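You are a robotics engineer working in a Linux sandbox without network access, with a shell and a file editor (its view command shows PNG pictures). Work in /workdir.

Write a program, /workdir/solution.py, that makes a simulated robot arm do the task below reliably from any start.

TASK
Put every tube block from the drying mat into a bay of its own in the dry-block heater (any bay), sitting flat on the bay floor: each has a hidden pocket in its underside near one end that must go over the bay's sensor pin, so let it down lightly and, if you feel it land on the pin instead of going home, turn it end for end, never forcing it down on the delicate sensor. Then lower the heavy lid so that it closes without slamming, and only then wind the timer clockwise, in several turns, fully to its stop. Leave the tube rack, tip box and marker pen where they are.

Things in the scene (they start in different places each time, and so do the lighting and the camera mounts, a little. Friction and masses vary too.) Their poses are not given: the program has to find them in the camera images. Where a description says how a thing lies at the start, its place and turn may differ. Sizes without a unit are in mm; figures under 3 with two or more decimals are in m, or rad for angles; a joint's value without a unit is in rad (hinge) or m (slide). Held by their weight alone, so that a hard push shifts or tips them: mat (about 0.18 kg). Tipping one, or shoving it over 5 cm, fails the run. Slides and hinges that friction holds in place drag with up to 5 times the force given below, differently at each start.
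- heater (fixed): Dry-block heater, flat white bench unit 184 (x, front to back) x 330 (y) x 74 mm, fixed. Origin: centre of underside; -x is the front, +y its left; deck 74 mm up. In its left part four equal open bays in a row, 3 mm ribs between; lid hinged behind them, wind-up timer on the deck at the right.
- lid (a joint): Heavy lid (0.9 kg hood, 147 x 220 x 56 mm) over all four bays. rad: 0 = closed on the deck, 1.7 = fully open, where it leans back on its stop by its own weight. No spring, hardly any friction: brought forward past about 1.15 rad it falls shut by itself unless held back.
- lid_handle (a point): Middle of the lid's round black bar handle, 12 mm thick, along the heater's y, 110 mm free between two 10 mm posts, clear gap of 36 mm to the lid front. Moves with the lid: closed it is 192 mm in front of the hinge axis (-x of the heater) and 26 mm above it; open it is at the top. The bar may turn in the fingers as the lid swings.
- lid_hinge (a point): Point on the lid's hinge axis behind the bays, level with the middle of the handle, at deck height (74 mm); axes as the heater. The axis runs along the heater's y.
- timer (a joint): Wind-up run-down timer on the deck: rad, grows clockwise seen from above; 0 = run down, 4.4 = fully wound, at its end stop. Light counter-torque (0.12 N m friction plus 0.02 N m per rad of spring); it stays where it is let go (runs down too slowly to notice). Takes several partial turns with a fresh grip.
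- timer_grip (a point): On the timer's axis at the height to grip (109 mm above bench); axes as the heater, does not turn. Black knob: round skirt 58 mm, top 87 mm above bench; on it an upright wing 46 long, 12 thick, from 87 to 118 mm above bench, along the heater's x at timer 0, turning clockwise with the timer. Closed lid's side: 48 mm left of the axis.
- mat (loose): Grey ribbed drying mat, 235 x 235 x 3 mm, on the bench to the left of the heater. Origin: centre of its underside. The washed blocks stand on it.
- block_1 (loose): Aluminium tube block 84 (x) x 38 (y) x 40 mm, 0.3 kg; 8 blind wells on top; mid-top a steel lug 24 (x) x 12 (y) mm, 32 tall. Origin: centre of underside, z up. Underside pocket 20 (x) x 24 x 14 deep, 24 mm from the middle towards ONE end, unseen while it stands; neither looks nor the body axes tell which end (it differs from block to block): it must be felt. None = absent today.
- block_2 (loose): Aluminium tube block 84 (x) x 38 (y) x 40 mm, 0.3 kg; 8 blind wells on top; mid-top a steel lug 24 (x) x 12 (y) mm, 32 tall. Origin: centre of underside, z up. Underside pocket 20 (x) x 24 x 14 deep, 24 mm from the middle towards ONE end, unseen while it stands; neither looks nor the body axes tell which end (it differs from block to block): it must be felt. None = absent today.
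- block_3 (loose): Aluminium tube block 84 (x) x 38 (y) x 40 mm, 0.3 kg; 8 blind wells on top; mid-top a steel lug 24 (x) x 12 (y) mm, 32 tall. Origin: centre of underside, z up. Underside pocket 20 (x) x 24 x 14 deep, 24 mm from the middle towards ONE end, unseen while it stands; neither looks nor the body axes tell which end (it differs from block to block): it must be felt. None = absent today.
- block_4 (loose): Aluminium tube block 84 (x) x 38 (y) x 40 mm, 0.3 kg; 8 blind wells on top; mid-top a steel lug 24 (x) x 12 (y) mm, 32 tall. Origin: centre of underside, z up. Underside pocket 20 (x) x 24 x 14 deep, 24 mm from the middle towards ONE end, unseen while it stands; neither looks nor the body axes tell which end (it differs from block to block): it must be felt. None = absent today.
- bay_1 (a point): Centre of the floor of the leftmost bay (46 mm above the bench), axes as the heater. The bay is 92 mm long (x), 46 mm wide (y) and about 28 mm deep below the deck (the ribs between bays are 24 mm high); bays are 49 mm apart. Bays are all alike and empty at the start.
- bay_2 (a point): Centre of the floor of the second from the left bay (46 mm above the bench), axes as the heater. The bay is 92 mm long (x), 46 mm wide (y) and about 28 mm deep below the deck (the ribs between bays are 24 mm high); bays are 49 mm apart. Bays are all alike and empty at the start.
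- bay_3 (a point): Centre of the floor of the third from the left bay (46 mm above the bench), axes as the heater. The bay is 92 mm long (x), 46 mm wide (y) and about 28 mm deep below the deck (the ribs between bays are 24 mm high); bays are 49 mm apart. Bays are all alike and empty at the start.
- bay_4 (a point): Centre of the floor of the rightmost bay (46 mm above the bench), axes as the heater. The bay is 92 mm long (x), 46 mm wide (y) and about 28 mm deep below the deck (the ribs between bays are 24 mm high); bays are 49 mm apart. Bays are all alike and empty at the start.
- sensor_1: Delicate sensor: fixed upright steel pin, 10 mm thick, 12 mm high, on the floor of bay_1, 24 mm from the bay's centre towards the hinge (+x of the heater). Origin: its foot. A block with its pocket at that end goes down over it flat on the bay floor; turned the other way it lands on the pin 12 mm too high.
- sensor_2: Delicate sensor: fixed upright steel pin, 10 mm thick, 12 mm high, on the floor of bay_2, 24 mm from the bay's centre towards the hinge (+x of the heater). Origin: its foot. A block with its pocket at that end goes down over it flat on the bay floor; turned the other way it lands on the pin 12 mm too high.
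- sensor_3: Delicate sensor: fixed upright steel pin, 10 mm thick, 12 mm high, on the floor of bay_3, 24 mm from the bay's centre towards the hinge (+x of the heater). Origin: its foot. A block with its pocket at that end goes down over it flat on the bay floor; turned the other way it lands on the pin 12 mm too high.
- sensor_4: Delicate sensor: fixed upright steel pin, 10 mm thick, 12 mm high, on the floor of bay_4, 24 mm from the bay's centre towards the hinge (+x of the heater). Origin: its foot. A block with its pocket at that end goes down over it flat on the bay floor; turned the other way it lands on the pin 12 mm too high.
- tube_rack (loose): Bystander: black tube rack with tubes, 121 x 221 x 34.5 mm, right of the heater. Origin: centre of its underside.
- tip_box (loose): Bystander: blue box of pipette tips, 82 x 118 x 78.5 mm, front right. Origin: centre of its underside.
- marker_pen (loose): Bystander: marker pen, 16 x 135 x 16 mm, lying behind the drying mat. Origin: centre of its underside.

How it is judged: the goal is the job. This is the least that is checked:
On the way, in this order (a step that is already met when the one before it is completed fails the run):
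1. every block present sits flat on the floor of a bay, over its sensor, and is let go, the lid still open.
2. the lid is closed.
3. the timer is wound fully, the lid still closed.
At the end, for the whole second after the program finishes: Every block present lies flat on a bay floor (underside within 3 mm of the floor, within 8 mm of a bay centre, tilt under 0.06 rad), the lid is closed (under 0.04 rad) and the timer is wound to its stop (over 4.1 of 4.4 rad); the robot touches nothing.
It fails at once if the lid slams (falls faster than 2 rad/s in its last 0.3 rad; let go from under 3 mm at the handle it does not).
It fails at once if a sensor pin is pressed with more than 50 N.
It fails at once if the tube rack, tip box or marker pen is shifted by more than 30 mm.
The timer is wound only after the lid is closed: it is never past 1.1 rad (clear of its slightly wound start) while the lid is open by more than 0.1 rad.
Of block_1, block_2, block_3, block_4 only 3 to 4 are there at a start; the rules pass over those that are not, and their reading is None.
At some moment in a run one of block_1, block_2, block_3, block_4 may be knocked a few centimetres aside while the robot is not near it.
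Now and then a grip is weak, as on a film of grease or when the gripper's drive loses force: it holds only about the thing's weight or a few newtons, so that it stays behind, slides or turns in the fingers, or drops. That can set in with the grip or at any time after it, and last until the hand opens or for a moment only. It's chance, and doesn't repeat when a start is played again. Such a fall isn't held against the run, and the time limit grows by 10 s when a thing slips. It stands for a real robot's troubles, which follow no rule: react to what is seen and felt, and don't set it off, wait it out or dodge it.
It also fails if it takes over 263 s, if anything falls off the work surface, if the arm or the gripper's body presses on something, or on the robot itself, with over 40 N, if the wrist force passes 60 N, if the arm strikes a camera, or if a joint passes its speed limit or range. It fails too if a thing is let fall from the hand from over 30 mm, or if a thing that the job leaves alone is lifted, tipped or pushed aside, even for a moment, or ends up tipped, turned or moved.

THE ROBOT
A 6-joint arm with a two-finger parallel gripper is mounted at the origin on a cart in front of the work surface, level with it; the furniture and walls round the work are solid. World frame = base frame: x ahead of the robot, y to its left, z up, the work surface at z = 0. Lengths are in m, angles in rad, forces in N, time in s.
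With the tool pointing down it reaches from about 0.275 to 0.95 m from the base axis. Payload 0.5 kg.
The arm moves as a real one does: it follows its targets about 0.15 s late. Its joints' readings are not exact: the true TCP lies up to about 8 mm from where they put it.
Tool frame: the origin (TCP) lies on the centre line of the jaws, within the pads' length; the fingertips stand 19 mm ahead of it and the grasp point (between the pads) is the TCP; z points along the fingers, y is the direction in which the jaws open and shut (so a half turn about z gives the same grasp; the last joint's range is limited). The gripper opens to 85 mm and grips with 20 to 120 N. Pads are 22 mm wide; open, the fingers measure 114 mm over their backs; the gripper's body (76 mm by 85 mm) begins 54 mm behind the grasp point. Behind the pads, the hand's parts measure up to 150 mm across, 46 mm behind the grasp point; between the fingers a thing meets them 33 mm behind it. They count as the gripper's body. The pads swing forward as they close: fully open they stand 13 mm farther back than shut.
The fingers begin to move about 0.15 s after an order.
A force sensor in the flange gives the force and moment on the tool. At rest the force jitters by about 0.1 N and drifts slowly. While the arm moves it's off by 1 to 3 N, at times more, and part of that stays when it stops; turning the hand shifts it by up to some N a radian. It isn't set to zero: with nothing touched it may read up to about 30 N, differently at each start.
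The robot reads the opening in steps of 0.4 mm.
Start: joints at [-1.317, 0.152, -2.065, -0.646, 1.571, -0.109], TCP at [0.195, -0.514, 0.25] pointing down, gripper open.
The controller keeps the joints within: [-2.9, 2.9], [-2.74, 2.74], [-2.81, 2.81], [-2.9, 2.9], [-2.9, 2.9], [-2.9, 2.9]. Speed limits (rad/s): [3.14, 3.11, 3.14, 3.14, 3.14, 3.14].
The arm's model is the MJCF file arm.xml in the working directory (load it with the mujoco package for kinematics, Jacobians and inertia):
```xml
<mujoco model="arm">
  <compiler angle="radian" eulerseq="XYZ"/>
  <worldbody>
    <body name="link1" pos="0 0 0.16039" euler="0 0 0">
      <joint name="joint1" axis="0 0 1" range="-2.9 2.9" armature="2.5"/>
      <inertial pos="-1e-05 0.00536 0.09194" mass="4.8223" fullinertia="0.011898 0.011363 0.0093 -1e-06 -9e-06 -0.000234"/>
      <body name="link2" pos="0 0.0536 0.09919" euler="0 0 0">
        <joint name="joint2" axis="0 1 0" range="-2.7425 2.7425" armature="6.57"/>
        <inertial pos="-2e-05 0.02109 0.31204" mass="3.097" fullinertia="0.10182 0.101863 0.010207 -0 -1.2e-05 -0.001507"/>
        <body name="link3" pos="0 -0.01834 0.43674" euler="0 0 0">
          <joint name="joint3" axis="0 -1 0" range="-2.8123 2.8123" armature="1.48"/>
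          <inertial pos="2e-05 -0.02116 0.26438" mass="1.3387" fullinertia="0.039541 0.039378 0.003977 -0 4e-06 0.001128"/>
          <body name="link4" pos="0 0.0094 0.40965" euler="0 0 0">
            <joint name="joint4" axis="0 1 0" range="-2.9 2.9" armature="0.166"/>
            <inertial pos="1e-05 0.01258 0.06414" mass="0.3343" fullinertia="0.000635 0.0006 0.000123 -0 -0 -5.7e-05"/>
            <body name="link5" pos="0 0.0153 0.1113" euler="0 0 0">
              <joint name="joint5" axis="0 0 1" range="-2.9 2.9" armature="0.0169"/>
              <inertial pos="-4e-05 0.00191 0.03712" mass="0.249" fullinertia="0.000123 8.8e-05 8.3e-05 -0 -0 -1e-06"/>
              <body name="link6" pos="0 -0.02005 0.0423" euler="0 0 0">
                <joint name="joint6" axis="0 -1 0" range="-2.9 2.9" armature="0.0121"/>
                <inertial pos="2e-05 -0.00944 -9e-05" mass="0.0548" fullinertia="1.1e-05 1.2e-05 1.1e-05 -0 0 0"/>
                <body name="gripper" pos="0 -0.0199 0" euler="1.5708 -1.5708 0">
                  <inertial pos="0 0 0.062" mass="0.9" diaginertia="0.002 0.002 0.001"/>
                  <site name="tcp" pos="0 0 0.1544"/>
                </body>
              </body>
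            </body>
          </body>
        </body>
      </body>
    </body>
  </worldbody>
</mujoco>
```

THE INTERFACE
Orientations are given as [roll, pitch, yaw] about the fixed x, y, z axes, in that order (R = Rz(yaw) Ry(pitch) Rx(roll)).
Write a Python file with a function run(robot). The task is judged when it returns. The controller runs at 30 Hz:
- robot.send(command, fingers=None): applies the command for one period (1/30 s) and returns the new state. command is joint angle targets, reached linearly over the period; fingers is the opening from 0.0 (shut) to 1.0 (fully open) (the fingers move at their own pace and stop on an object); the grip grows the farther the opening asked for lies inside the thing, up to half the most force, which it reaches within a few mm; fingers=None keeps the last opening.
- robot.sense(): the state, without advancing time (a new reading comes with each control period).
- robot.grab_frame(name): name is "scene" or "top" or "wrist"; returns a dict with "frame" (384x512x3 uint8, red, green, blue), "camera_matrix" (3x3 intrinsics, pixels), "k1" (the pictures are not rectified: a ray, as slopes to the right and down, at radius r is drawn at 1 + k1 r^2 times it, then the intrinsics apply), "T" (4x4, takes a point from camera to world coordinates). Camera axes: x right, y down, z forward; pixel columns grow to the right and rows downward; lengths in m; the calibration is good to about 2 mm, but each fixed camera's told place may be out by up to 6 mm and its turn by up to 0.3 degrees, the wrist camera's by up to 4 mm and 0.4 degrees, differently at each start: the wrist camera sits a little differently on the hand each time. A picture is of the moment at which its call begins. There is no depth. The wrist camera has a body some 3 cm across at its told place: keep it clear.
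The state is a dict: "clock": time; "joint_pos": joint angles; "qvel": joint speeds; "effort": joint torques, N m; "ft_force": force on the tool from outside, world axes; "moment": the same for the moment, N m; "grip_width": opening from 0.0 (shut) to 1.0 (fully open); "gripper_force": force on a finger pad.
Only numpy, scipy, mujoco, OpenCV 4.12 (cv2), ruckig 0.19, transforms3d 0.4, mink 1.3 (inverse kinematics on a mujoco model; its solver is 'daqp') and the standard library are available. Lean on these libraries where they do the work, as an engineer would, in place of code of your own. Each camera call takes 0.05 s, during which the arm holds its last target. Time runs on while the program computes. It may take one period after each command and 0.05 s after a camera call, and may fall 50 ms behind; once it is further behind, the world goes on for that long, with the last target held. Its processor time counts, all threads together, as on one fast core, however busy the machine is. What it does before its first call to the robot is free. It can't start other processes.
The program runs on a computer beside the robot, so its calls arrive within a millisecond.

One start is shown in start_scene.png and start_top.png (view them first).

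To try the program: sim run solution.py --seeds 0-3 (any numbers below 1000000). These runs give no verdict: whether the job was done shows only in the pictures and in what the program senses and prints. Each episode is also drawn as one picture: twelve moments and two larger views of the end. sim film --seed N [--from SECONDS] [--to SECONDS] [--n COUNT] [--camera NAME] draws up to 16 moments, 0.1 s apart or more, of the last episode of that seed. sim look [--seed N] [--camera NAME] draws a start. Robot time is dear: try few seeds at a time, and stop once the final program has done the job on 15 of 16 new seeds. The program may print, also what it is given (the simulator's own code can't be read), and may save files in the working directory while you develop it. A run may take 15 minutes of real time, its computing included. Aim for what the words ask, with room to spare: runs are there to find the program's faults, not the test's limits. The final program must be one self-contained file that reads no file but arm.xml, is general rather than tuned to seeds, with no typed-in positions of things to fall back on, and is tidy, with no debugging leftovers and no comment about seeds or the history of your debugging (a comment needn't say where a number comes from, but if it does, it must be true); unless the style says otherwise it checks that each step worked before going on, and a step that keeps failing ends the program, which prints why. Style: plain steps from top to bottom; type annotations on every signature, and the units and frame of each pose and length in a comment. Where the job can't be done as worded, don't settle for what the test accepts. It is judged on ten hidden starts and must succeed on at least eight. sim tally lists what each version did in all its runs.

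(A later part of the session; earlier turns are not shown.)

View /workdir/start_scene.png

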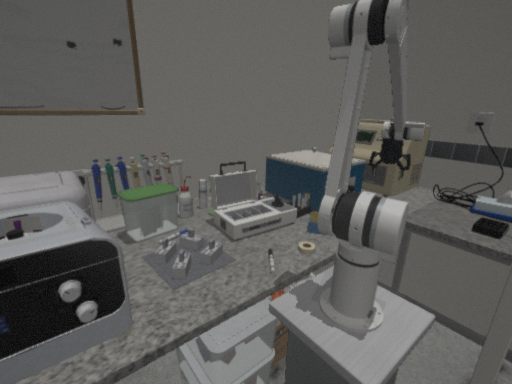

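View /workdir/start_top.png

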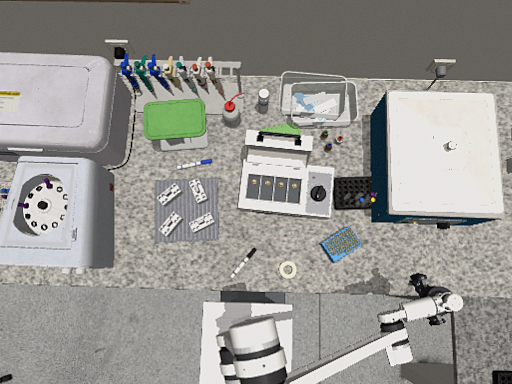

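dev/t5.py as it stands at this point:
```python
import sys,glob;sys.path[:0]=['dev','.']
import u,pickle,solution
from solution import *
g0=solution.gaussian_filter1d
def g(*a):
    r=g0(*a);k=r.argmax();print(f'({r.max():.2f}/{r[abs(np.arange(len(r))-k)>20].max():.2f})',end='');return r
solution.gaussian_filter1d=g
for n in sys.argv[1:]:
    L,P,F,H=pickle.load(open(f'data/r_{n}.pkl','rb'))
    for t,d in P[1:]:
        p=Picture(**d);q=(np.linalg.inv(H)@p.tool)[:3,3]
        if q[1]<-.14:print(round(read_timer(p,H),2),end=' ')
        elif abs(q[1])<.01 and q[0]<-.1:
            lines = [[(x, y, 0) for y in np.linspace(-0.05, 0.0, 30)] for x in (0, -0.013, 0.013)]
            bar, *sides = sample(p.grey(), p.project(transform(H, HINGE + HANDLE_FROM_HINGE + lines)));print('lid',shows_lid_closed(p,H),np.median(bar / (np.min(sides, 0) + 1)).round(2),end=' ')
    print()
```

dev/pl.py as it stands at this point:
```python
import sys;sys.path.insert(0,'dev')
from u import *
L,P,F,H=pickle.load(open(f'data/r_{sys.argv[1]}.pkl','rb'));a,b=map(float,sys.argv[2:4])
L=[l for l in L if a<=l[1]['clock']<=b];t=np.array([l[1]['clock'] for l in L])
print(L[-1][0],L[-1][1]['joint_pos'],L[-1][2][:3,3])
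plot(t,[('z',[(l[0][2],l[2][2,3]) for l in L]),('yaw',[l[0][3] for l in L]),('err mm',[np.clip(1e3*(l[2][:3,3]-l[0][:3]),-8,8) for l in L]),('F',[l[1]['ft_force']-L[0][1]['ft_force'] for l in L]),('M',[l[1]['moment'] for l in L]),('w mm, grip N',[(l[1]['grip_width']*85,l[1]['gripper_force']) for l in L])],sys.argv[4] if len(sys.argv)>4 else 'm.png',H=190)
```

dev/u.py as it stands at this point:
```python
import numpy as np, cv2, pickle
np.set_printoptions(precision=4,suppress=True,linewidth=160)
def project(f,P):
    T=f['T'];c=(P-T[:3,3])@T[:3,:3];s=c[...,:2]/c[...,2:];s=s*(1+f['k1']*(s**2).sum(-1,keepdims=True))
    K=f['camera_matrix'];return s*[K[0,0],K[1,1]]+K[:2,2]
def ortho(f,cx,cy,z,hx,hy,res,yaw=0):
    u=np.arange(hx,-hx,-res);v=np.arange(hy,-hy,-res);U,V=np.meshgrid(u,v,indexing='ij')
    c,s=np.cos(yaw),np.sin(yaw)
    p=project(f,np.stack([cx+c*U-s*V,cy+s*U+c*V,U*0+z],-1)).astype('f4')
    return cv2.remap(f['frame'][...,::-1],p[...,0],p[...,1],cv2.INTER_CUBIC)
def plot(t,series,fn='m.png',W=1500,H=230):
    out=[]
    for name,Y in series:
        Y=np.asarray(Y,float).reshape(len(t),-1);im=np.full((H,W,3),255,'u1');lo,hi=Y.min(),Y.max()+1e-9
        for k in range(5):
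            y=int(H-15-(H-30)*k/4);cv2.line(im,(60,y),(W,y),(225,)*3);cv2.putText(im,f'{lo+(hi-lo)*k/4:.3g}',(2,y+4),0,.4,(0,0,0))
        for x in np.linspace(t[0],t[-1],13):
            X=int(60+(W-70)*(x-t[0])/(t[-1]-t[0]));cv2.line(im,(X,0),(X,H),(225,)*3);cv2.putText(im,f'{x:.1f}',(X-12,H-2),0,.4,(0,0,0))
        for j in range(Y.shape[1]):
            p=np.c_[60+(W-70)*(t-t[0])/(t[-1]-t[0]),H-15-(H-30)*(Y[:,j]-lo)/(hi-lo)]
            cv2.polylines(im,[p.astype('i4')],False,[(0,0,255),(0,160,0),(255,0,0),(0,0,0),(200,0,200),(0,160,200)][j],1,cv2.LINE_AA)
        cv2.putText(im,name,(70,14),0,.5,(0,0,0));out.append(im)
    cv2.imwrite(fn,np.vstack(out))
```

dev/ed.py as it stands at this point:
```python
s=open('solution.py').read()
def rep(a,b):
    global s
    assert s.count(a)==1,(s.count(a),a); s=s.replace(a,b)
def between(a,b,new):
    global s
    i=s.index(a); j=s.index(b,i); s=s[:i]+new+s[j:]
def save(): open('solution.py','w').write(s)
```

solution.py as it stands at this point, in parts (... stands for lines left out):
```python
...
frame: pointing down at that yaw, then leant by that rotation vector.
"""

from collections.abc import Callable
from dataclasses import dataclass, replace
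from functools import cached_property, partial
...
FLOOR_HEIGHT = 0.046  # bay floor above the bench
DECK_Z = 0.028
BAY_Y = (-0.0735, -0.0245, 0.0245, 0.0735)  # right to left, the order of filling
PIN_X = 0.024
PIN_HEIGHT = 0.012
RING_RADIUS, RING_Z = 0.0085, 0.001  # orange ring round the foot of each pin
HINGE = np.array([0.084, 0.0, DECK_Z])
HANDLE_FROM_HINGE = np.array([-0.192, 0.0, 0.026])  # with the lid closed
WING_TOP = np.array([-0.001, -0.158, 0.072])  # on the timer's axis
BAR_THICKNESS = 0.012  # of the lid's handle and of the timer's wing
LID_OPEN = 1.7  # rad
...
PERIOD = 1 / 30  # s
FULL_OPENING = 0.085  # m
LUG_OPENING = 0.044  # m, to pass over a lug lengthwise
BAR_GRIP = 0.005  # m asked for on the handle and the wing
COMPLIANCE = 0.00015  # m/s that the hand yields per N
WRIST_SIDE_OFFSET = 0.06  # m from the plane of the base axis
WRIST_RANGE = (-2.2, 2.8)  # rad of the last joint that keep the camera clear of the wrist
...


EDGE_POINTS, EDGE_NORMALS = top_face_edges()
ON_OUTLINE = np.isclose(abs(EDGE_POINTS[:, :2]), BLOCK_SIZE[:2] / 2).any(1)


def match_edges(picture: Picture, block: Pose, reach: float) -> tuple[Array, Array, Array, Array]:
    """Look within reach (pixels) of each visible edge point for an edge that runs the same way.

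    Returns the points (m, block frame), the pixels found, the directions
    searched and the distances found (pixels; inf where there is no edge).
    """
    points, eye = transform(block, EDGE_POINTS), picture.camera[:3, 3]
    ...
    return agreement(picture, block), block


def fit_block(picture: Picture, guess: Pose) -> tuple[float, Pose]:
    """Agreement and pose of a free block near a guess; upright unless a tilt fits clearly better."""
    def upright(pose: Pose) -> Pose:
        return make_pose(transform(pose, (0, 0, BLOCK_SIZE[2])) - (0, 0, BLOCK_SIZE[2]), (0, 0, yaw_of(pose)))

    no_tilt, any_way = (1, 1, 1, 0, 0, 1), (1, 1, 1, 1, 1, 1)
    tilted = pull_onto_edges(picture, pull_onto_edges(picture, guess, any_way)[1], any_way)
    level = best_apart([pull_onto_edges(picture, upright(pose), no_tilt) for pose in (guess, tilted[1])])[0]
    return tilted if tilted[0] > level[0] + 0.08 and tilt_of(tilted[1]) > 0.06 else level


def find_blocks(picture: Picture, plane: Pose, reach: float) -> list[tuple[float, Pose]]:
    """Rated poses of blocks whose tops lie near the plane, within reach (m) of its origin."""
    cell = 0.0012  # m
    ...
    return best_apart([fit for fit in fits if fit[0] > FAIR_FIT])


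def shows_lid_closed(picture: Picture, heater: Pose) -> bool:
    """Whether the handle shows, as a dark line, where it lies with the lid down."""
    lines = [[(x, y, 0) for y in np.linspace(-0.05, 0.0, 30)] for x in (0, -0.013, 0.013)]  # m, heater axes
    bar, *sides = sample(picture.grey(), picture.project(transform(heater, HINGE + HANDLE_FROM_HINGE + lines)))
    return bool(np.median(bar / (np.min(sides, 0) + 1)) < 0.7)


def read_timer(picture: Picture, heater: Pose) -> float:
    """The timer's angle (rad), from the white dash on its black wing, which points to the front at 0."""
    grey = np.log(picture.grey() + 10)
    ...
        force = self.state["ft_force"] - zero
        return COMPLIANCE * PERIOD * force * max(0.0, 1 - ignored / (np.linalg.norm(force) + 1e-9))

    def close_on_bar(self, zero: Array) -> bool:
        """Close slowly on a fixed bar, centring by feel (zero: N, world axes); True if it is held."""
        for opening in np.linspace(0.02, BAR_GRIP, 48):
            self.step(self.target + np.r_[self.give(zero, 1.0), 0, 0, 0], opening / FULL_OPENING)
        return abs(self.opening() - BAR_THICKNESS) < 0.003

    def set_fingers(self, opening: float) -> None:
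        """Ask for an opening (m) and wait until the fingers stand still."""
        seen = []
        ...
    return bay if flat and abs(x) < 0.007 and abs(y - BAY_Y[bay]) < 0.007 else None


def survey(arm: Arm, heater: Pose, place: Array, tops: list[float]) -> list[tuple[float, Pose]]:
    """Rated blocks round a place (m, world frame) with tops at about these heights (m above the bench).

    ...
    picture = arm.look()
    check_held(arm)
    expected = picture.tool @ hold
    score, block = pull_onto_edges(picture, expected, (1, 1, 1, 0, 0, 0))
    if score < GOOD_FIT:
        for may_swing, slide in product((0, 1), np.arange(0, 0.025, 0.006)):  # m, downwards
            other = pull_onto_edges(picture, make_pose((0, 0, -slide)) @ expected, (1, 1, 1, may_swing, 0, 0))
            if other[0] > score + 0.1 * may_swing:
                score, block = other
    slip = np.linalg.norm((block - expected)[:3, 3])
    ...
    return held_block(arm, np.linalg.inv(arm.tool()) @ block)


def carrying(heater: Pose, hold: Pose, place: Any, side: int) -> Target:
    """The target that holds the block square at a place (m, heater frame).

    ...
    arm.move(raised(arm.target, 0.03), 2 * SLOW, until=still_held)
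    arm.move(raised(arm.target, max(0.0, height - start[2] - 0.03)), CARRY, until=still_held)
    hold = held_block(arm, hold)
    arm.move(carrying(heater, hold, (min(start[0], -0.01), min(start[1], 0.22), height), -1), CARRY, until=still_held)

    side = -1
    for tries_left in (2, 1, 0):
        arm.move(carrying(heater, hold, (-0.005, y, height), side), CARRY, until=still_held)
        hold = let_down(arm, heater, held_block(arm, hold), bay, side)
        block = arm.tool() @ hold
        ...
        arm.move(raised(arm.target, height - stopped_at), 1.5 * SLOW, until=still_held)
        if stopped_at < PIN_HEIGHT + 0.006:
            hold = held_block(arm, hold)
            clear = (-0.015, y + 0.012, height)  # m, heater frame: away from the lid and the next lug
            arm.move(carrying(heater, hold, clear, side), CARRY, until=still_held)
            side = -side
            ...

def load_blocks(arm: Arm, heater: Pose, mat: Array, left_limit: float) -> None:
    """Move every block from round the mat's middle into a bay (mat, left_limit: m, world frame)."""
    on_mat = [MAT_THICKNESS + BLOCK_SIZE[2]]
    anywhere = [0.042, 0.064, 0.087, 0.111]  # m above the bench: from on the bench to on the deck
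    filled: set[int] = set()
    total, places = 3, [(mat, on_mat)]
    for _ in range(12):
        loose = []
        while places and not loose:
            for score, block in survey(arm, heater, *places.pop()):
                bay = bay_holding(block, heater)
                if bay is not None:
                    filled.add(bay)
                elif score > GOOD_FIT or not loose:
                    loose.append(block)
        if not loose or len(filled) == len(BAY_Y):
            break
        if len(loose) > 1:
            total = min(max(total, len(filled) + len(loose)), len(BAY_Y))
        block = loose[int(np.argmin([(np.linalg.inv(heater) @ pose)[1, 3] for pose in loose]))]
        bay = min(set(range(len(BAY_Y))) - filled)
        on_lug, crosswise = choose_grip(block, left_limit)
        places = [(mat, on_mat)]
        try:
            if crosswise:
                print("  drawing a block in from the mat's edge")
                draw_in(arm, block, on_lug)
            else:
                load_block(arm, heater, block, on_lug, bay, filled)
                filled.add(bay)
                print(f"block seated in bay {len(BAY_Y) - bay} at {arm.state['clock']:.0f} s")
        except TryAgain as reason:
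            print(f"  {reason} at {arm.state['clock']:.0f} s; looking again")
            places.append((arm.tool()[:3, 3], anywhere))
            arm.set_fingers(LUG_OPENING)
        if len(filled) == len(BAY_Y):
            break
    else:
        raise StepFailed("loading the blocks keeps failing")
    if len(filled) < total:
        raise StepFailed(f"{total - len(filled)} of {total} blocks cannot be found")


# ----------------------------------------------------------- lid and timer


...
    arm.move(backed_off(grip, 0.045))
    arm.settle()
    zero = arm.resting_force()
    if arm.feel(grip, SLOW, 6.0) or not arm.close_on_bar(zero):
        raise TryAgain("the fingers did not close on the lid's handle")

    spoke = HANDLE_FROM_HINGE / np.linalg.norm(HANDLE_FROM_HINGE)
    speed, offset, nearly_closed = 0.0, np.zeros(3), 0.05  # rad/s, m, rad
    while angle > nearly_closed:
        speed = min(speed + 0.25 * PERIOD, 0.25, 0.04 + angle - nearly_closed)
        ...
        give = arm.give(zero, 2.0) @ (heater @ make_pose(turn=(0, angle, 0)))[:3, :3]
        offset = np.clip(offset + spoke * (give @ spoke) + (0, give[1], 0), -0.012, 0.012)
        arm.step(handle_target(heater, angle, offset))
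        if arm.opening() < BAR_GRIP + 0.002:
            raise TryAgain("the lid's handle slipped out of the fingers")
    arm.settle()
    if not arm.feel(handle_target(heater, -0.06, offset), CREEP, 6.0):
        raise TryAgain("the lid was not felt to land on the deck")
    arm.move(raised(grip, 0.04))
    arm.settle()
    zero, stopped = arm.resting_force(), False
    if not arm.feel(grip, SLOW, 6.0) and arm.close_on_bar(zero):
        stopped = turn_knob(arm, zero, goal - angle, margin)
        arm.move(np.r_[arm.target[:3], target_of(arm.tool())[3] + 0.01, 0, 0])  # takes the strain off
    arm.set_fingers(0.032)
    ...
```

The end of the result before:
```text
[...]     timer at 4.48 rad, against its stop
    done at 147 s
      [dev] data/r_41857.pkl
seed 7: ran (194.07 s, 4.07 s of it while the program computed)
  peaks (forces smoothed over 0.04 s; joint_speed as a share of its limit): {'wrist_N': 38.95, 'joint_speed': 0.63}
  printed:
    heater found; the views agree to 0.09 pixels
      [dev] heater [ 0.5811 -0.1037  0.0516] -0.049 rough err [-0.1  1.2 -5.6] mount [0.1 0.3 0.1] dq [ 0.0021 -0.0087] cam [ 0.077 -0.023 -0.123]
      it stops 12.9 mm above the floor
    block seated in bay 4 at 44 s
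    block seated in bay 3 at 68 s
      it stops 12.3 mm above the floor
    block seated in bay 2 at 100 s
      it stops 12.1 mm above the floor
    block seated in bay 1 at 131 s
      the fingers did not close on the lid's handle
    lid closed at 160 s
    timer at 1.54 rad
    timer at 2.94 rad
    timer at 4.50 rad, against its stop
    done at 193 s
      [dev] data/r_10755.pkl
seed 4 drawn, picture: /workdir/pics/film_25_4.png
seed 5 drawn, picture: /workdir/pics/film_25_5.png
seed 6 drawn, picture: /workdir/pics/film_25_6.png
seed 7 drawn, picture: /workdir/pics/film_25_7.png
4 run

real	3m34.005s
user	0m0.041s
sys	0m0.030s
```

```bash
cd /workdir; python dev/t5.py 25411 67839 41857 10755; python dev/pl.py 10755 132 193; python dev/pl.py 25411 47 67 m3.png; python - <<'E'
import sys;sys.path[:0]=['dev','.']
import u,pickle
from solution import *
I=[]
for n in (52188,25411,67839,41857,10755):
    L,P,F,H=pickle.load(open(f'data/r_{n}.pkl','rb'));row=[]
    for k,(t,d) in enumerate(P[-5:]):
        p=Picture(**d);v=plan_view(p,p.grey(),H@make_pose(WING_TOP if k else HINGE+HANDLE_FROM_HINGE-(0,.025,0)),.03,.00025);v=cv2.cvtColor(np.clip(v*1.5,0,255).astype('u1'),8)[::-1,::-1].copy();cv2.drawMarker(v,(120,120),(0,0,255));cv2.circle(v,(120,120),92,(0,0,255));row.append(v)
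    I.append(np.hstack(row))
cv2.imwrite('m2.png',np.vstack(I))
E
```

View /workdir/m.png

View /workdir/m3.png

View /workdir/m2.png

```text
lid True 0.52 (0.90/0.19)0.09 (1.09/0.19)1.43 (1.42/0.10)2.9 (1.34/0.17)4.49 
lid True 0.54 (1.24/0.20)-0.02 (1.14/0.18)1.4 (1.21/-0.00)2.89 (1.57/0.03)4.46 
lid True 0.62 (1.22/0.14)0.23 (1.23/0.03)1.54 (1.69/0.21)2.95 (1.42/0.17)4.48 
lid False 0.77 lid True 0.69 (1.05/0.18)0.26 (1.34/0.25)1.54 (1.58/0.37)2.94 (1.43/0.07)4.5 
[ 0.5709 -0.2631  0.22   -1.3071  0.      0.    ] [-0.5274  0.3542 -1.8887 -0.6743  1.5795  0.7797] [ 0.5708 -0.2631  0.2198]
[ 0.5331 -0.0325  0.26   -1.6528  0.0007  0.0013] [-0.1739  0.1045 -2.0954 -0.6364  1.5804  1.4787] [ 0.5338 -0.0326  0.2593]
```

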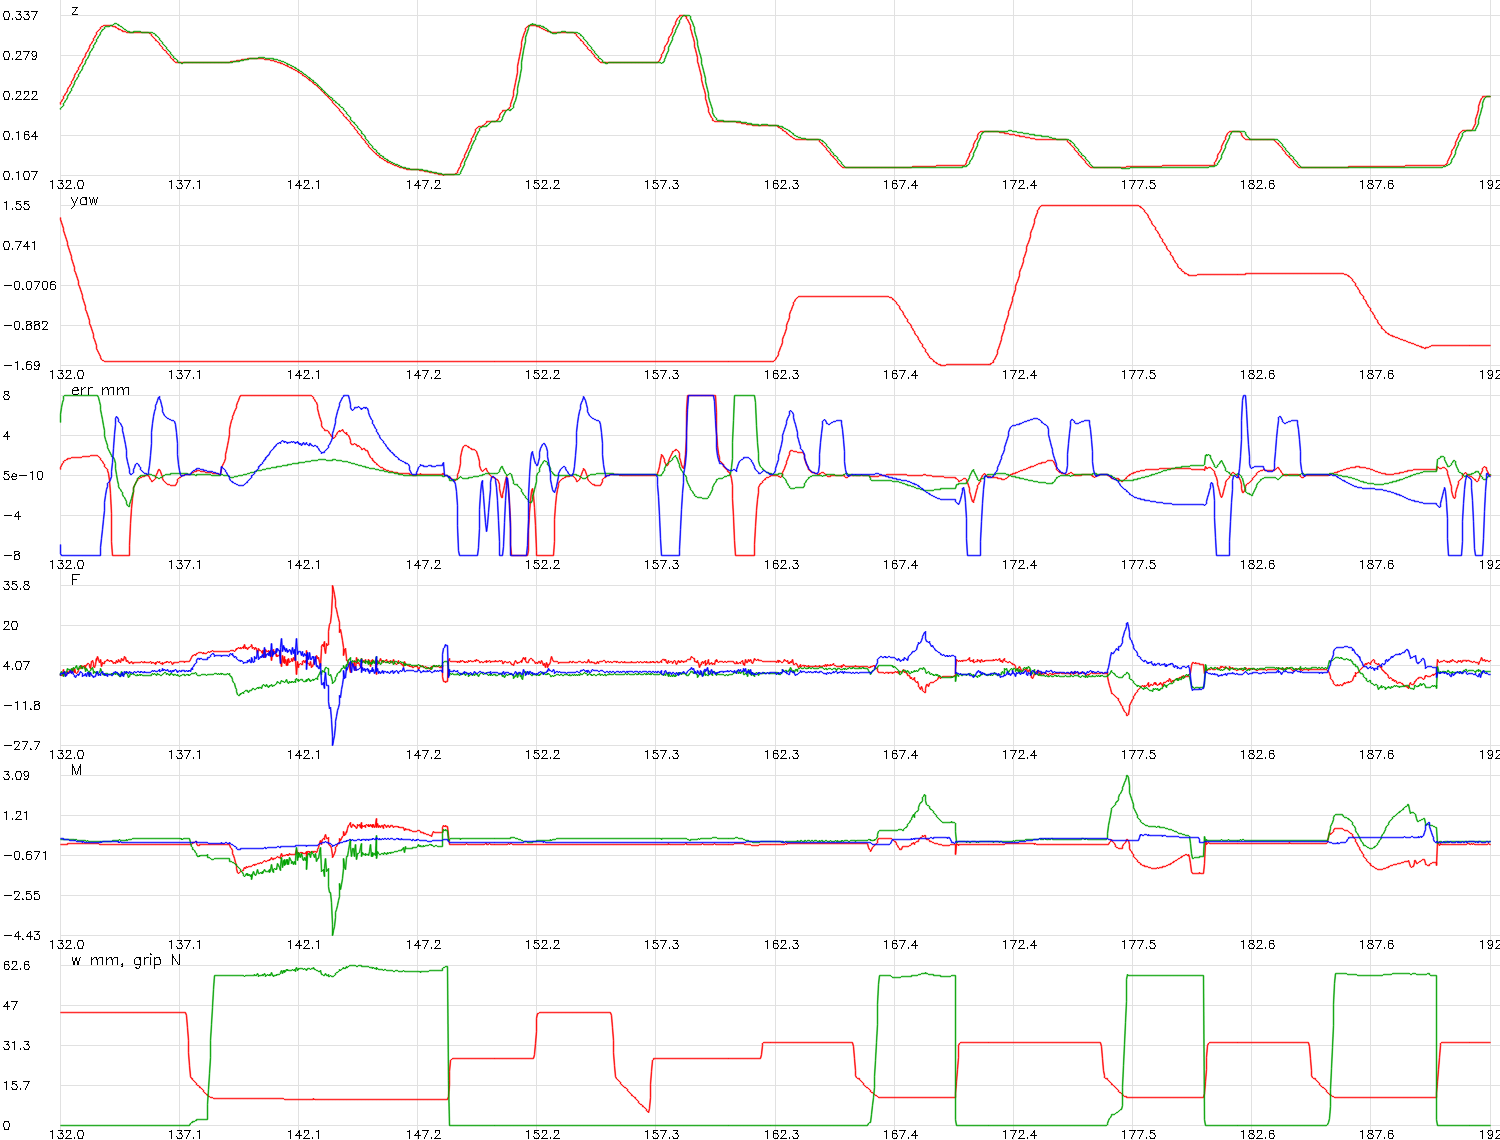

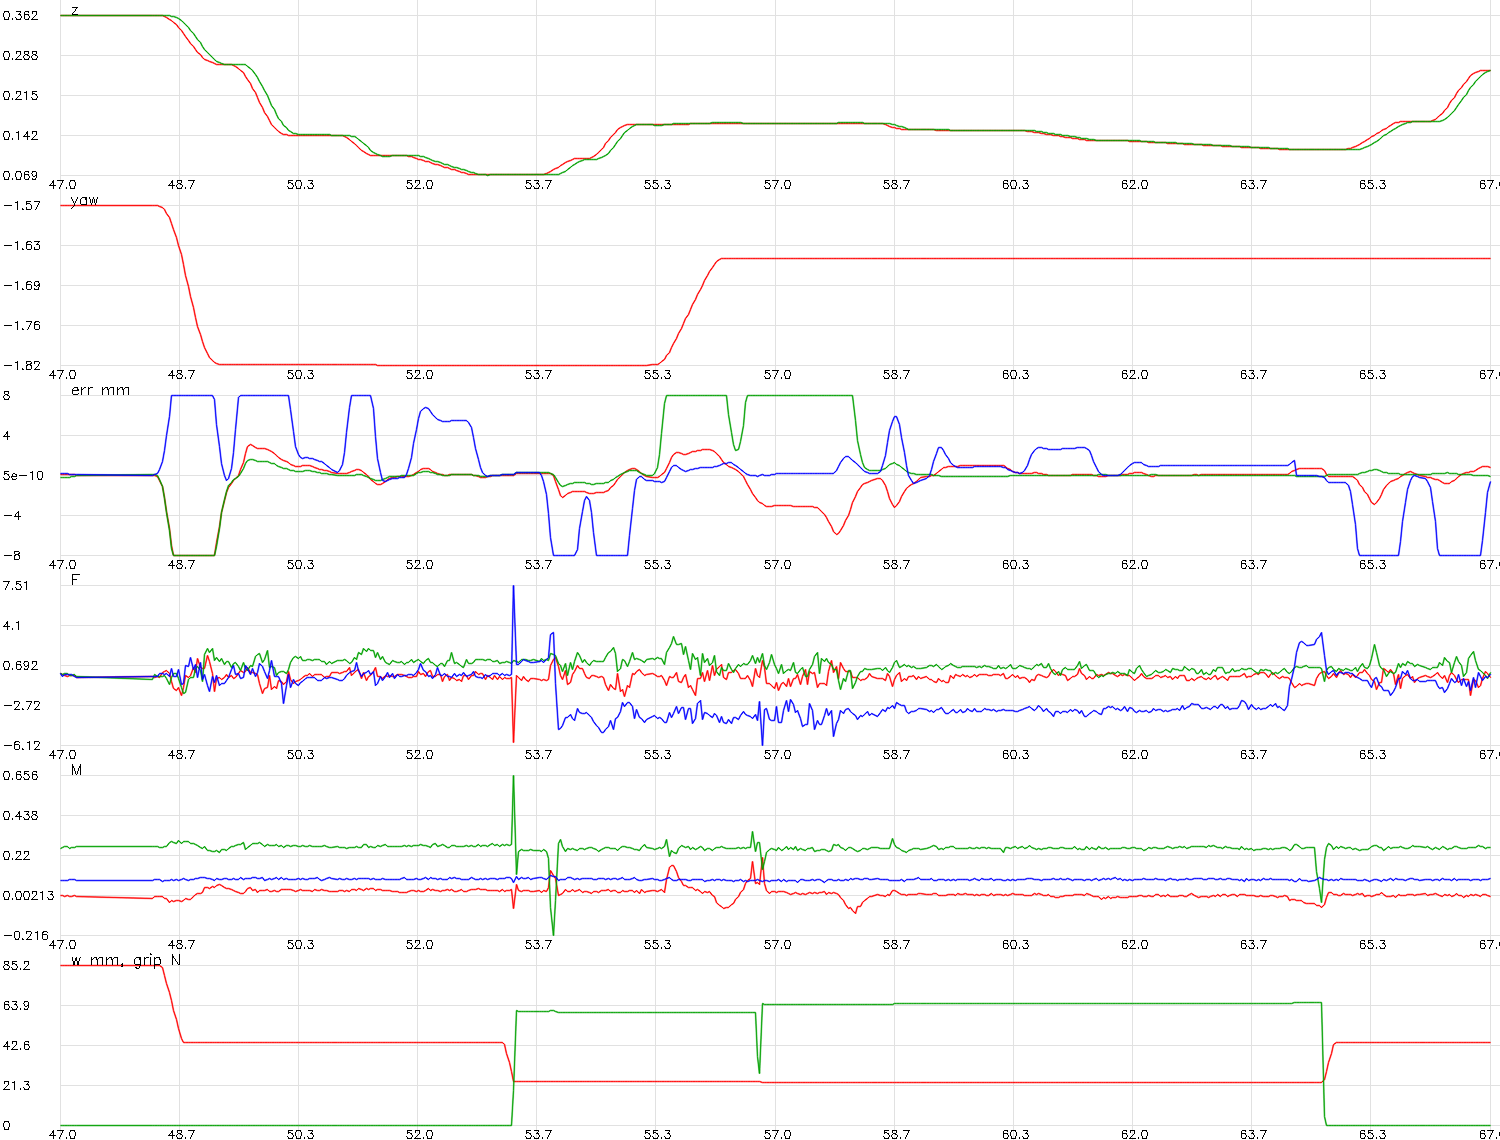

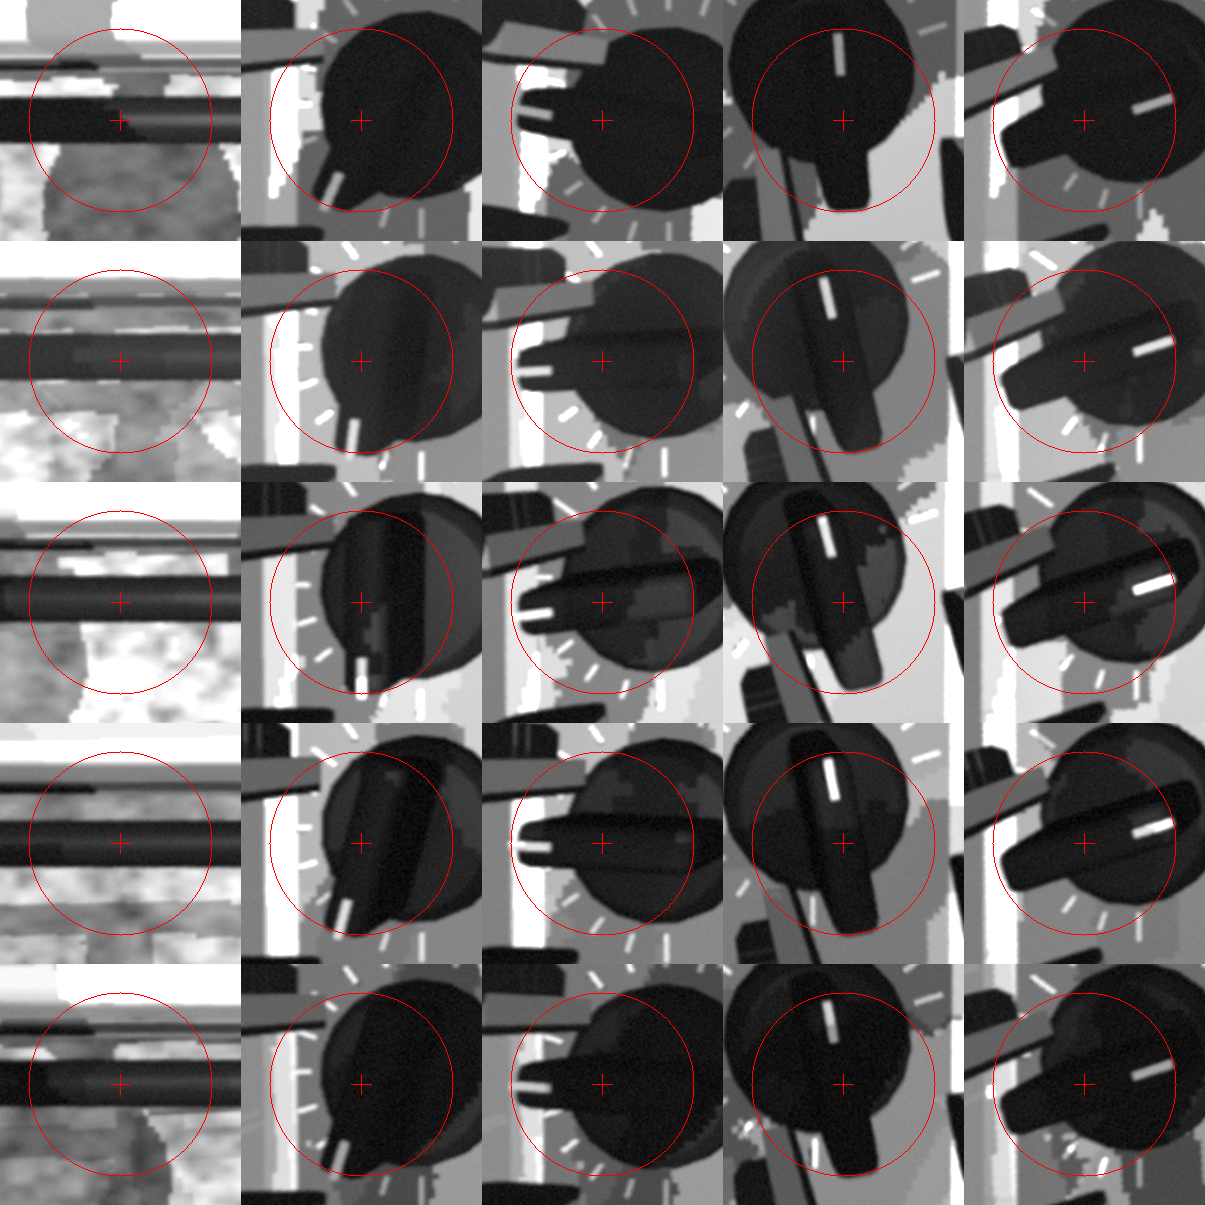

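```bash
cd /workdir; python - <<'E'
import sys;sys.path[:0]=['dev','.']
from u import *
for n in (25411,67839,41857,10755):
    L,P,F,H=pickle.load(open(f'data/r_{n}.pkl','rb'))
    k=[i for i,l in enumerate(L) if l[0][4]>.2 and l[0][2]>.25 and l[1]['gripper_force']>50][0]
    print(' '.join(f"{l[1]['grip_width']*85:.1f}/{l[1]['gripper_force']:.0f}" for l in L[k-22:k+3]))
E
python - <<'E'
import sys;sys.path.insert(0,'dev')
from ed import *
rep("WING_TOP = np.array([-0.001","WING_TOP = np.array([-0.002")
rep("BAR_GRIP = 0.005  # m asked for on the handle and the wing\n","")
between("    def close_on_bar","    def set_fingers",'''    def close_gently(self, zero: Array, start: float, end: float) -> None:
        """Close slowly from one opening to another (m), yielding to force beyond zero (N, world axes)."""
        for opening in np.interp(np.arange(50), (0, 42), (start, end)):
            self.step(self.target + np.r_[self.give(zero, 1.0), 0, 0, 0], opening / FULL_OPENING)

    def holds(self, width: float) -> bool:
        """Whether the pads press on something about that wide (m)."""
        return abs(self.opening() - width) < 0.004 and self.state["gripper_force"] > 8.0

''')
rep('''    if arm.feel(grip, SLOW, 6.0) or not arm.close_on_bar(zero):
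        raise TryAgain("the fingers did not close on the lid's handle")
''','''    if not arm.feel(grip, SLOW, 6.0):
        arm.close_gently(zero, 0.022, BAR_THICKNESS - 0.001)  # lightly, as the bar has to turn in the pads
    if not arm.holds(BAR_THICKNESS):
        raise TryAgain("the fingers have no grip on the lid's handle")
''')
rep('''        if arm.opening() < BAR_GRIP + 0.002:
            raise TryAgain("the lid's handle slipped out of the fingers")
''','''        empty_for = empty_for + PERIOD if arm.state["gripper_force"] < 0.1 else 0.0
        if empty_for > 0.3:
            raise TryAgain("the lid's handle slipped out of the fingers")
''')
rep("speed, offset, nearly_closed = 0.0, np.zeros(3), 0.05  # rad/s, m, rad","speed, offset, empty_for, nearly_closed = 0.0, np.zeros(3), 0.0, 0.05  # rad/s, m, s, rad")
rep('''    if not arm.feel(grip, SLOW, 6.0) and arm.close_on_bar(zero):
''','''    if not arm.feel(grip, SLOW, 6.0):
        arm.close_gently(zero, 0.019, BAR_THICKNESS / 2)
    if arm.holds(BAR_THICKNESS):
''')
between("    lines = [[(x, y, 0) for y","def read_timer",'''    across = (-0.013, 0.013, -0.0035, 0.0, 0.0035)  # m, heater axes: beside the bar, then on it
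    lines = [[(x, y, 0) for y in np.linspace(-0.05, 0.0, 30)] for x in across]
    greys = sample(picture.grey(), picture.project(transform(heater, HINGE + HANDLE_FROM_HINGE + lines)))
    return bool(np.median(greys[2:].min(0) / (greys[:2].mean(0) + 1)) < 0.6)


''')
# searching
between("def find_blocks","def shows_lid_closed",'''def guess_blocks(picture: Picture, plane: Pose, reach: float) -> list[tuple[float, Pose]]:
    """Rated guesses at blocks whose tops lie near the plane, within reach (m) of its origin."""
    cell = 0.0012  # m
    pattern = np.zeros((*grid(0.045, 0.022, cell).shape[1:], 2), np.float32)
    cells = np.round(EDGE_POINTS[:, :2] / cell).astype(int) + np.array(pattern.shape[:2]) // 2
    np.add.at(pattern, tuple(cells.T), -EDGE_NORMALS[:, :2] / len(cells))

    def rate(plan: Array) -> Array:
        """How well the directions of the plan's edges agree, whatever their contrast."""
        down, across = cv2.Sobel(plan, -1, 0, 1), cv2.Sobel(plan, -1, 1, 0)
        strength = cv2.magnitude(down, across) + 0.12
        return cv2.matchTemplate(cv2.merge([down / strength, across / strength]), pattern, cv2.TM_CCORR)

    plan = plan_view(picture, np.log(picture.grey() + 10), plane, reach + 0.045, cell)
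    found = search(cv2.GaussianBlur(plan, (0, 0), 0.7), plane, cell, np.arange(0, np.pi, 0.075), rate, 0.27)
    return [(score, top @ make_pose((0, 0, -BLOCK_SIZE[2]))) for score, top in found[:6]]


def find_blocks(picture: Picture, plane: Pose, reach: float) -> list[tuple[float, Pose]]:
    """Agreements and poses of blocks whose tops lie near the plane, within reach (m) of its origin."""
    fits = [fit_block(picture, guess) for _, guess in guess_blocks(picture, plane, reach)]
    return best_apart([fit for fit in fits if fit[0] > FAIR_FIT])


def fit_fallen_block(picture: Picture, guess: Pose) -> tuple[float, Pose]:
    """Like fit_block, for a block that may lean steeply in any direction."""
    to_top = make_pose((0, 0, BLOCK_SIZE[2]))
    leans = ((0, 0, 0), (0, 0.4, 0), (0, -0.4, 0), (0.5, 0, 0), (-0.5, 0, 0))  # rad, block axes
    starts = [guess @ to_top @ make_pose(turn=lean) @ np.linalg.inv(to_top) for lean in leans]
    return fit_block(picture, best_apart([pull_onto_edges(picture, start, ANY_WAY) for start in starts])[0][1])


''')
rep("    no_tilt, any_way = (1, 1, 1, 0, 0, 1), (1, 1, 1, 1, 1, 1)\n","")
rep("pull_onto_edges(picture, guess, any_way)[1], any_way)","pull_onto_edges(picture, guess, ANY_WAY)[1], ANY_WAY)")
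rep("upright(pose), no_tilt)","upright(pose), NO_TILT)")
rep("BLOCK_SIZE[:2] / 2).any(1)\n","""BLOCK_SIZE[:2] / 2).any(1)

# Which shifts and turns (block axes) a fit may make.
ANY_WAY = (1, 1, 1, 1, 1, 1)
NO_TILT = (1, 1, 1, 0, 0, 1)
SLIDE = (1, 1, 1, 0, 0, 0)
SLIDE_AND_SWING = (1, 1, 1, 1, 0, 0)
""")
rep("expected, (1, 1, 1, 0, 0, 0))","expected, SLIDE)")
rep("for may_swing, slide in product((0, 1), ","for freedom, slide in product((SLIDE, SLIDE_AND_SWING), ")
rep("(1, 1, 1, may_swing, 0, 0))","freedom)")
rep("0.1 * may_swing","0.1 * (freedom != SLIDE)")
between("def survey","def grips",'''def views_over(arm: Arm, spot: Array) -> Iterator[Picture]:
    """Pictures from high over a spot on the bench (m, world frame), the hand's shadow falling differently."""
    arm.rise_to(0.26)
    for offset, yaw in (((-0.01, -0.03, 0.36), -np.pi / 2), ((-0.04, 0.03, 0.33), -1.1)):  # m and rad, world axes
        arm.move(target_on(make_pose(spot), offset, yaw))
        arm.set_fingers(FULL_OPENING)
        yield arm.look()


def survey_mat(arm: Arm, heater: Pose, mat: Array) -> list[Pose]:
    """The blocks that stand round the mat's middle (m, world frame), the nearest to the heater first."""
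    spot = np.array([mat[0], mat[1], heater[2, 3] - FLOOR_HEIGHT])
    found: list[tuple[float, Pose]] = []
    for picture in views_over(arm, spot):
        plane = make_pose(spot + (0, 0, MAT_THICKNESS + BLOCK_SIZE[2]))
        found = best_apart(found + find_blocks(picture, plane, 0.18))
        found = [(score, block) for score, block in found if bay_holding(block, heater) is None]
        if found and found[-1][0] > GOOD_FIT:
            break
    blocks = [block for score, block in found if score > (FAIR_FIT + GOOD_FIT) / 2]
    return [blocks[k] for k in np.argsort([(np.linalg.inv(heater) @ block)[1, 3] for block in blocks])]


def find_again(arm: Arm, heater: Pose, filled: set[int]) -> Pose | None:
    """The block last handled, wherever it has come to rest below the hand."""
    spot = np.array([*arm.tool()[:2, 3], heater[2, 3] - FLOOR_HEIGHT])  # m, world frame
    seated = [heater @ make_pose((0, BAY_Y[bay], z)) for bay in filled for z in (-0.02, 0, 0.02)]

    def new(rated: list[tuple[float, Pose]]) -> list[tuple[float, Pose]]:
        return [fit for fit in rated if not any(overlap(fit[1], other) for other in seated)]

    found: list[tuple[float, Pose]] = []
    for picture in views_over(arm, spot):
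        tops = np.arange(0.042, 0.13, 0.014)  # m: from standing on the bench to standing on the deck
        guesses = [fit for top in tops for fit in new(guess_blocks(picture, make_pose(spot + (0, 0, top)), 0.065))]
        for k in np.argsort([-score for score, _ in guesses])[:4]:
            found = best_apart(found + new([fit_fallen_block(picture, guesses[k][1])]))
            if found and found[0][0] > GOOD_FIT + 0.1:
                return found[0][1]
    return found[0][1] if found and found[0][0] > FAIR_FIT else None


''')
rep("import Callable","import Callable, Iterator")
between("def pick(","def carrying",'''def eased(block: Pose) -> Pose:
    """The pose turned about the lug until its length slopes no more than the hand can lean by the lid."""
    slope = np.arcsin(block[2, 0])
    excess = slope - np.clip(slope, -0.22, 0.22)  # rad
    level_axis = np.cross((0, 0, 1), block[:3, 0]) / np.cos(slope)
    lug = transform(block, (0, 0, GRIP_Z))
    return make_pose(lug, excess * level_axis) @ make_pose(-lug) @ block


def pick(arm: Arm, block: Pose, on_lug: Pose) -> Pose:
    """Take a closer look and grip the block (on_lug: block frame); returns its pose in the tool frame."""
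    hover = backed_off(target_of(eased(block) @ on_lug), 0.07)
    arm.step(arm.target, LUG_OPENING / FULL_OPENING)
    arm.move(raised(hover, 0.13))
    arm.move(hover)
    picture, top = arm.look(), make_pose(transform(block, (0, 0, BLOCK_SIZE[2])))
    score, seen = fit_block(picture, block)
    if score < GOOD_FIT:
        score, seen = best_apart([(score, seen), *find_blocks(picture, top, 0.025)])[0]
        seen = seen @ make_pose(turn=(0, 0, np.pi * (seen[:3, 0] @ block[:3, 0] < 0)))
    if score < FAIR_FIT or np.linalg.norm((seen - block)[:2, 3]) > 0.015 or seen[:3, 0] @ block[:3, 0] < 0.96:
        raise TryAgain("the block is not where it was")

    grip, width = target_of(eased(seen) @ on_lug), abs(on_lug[:3, 1]) @ LUG_SIZE
    arm.move(backed_off(grip, 0.035), CARRY)
    arm.settle()
    if arm.feel(grip, SLOW, 6.0):
        if np.linalg.norm(arm.target[:3] - grip[:3]) > 0.008:
            raise TryAgain("the fingers met something beside the lug")
        arm.move(backed_off(arm.target, 0.002), SLOW)
    if tilt_of(seen) > 0.1:
        arm.close_gently(arm.resting_force(), width + 0.016, width - 0.005)
    arm.set_fingers(0.0)
    if not arm.holds(width):
        raise TryAgain("the fingers have no grip on the lug")
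    return held_block(arm, np.linalg.inv(arm.tool()) @ eased(seen))


''')
rep('''    hover = backed_off(target_of(eased(block) @ on_lug), 0.07)
''','''    hover = backed_off(target_of(upright(block) @ on_lug), 0.07)
''')
between("def fit_block","    tilted = pull",'''def upright(block: Pose) -> Pose:
    """The block's pose, set upright about the middle of its top."""
    height = (0, 0, BLOCK_SIZE[2])
    return make_pose(transform(block, height) - height, (0, 0, yaw_of(block)))


def fit_block(picture: Picture, guess: Pose) -> tuple[float, Pose]:
    """Agreement and pose of a free block near a guess; upright unless a tilt fits clearly better."""
''')
rep('''    arm.move(carrying(heater, hold, (min(start[0], -0.01), min(start[1], 0.22), height), -1), CARRY, until=still_held)
''','''    for way_y in (min(start[1], 0.2), y):
        arm.move(carrying(heater, hold, (LEDGE_X, way_y, height), -1), CARRY, until=still_held)
''')
rep("(-0.005, y, height)","(0, y, height)")
rep("clear = (-0.015, y + 0.012, height)","clear = (LEDGE_X, y + 0.012, height)")
rep("PIN_X = 0.024\n","LEDGE_X = -0.06  # the deck in front of the bays, where a block that slips lands flat\nPIN_X = 0.024\n")
between("    on_mat = [MAT_THICKNESS","# ----------------------------------------------------------- lid",'''    filled: set[int] = set()
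    total, setbacks, stray = 3, 0, None
    while len(filled) < len(BAY_Y):
        loose = survey_mat(arm, heater, mat) if stray is None else [stray]
        total, stray = max(total, len(filled) + len(loose)), None
        if not loose:
            if len(filled) < total:
                raise StepFailed(f"{total - len(filled)} of {total} blocks cannot be found standing up")
            return
        if setbacks > 7:
            raise StepFailed("loading the blocks keeps failing")
        bay = min(set(range(len(BAY_Y))) - filled)
        on_lug, crosswise = choose_grip(upright(loose[0]), left_limit)
        try:
            if crosswise:
                print("  drawing a block in from the mat's edge")
                setbacks += 1
                draw_in(arm, loose[0], on_lug)
                continue
            load_block(arm, heater, loose[0], on_lug, bay, filled)
        except TryAgain as reason:
            print(f"  {reason} at {arm.state['clock']:.0f} s; looking again")
            setbacks += 1
            arm.set_fingers(LUG_OPENING)
            arm.move(np.r_[backed_off(arm.target, 0.04)[:4], 0, 0], CARRY)
            stray = find_again(arm, heater, filled)
            if stray is None or bay_holding(stray, heater) is None:
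                continue
            bay, stray = bay_holding(stray, heater), None
        filled.add(bay)
        print(f"block seated in bay {len(BAY_Y) - bay} at {arm.state['clock']:.0f} s")


''')
save()
E
```

```text
16.3/2 15.9/2 15.5/2 15.5/2 15.2/2 14.8/2 14.5/2 14.1/2 13.8/2 13.4/2 13.1/2 12.7/2 12.4/2 12.0/2 12.0/2 11.7/8 11.3/15 11.3/21 11.0/28 11.0/35 10.6/42 10.6/49 10.2/56 10.2/59 10.2/59
16.3/2 15.9/2 15.5/3 15.5/3 15.2/3 14.8/3 14.5/3 14.1/3 13.8/2 13.4/3 13.1/3 12.7/3 12.4/3 12.0/3 12.0/3 11.7/8 11.3/14 11.3/21 11.0/27 11.0/34 10.6/41 10.6/48 10.2/54 10.2/59 10.2/59
16.3/1 15.9/2 15.5/2 15.2/2 15.2/2 14.8/2 14.5/2 14.1/2 13.8/2 13.4/2 13.1/2 12.7/2 12.4/2 12.0/2 12.0/2 11.7/8 11.3/13 11.3/19 11.0/26 11.0/32 10.6/38 10.6/44 10.2/51 10.2/57 10.2/58
16.3/2 15.9/2 15.5/2 15.5/2 15.2/2 14.8/2 14.5/2 14.1/2 13.8/2 13.4/2 13.1/2 12.7/2 12.4/2 12.0/2 12.0/2 11.7/8 11.3/14 11.3/20 11.0/26 11.0/33 10.6/39 10.6/46 10.2/53 10.2/59 10.2/59
```

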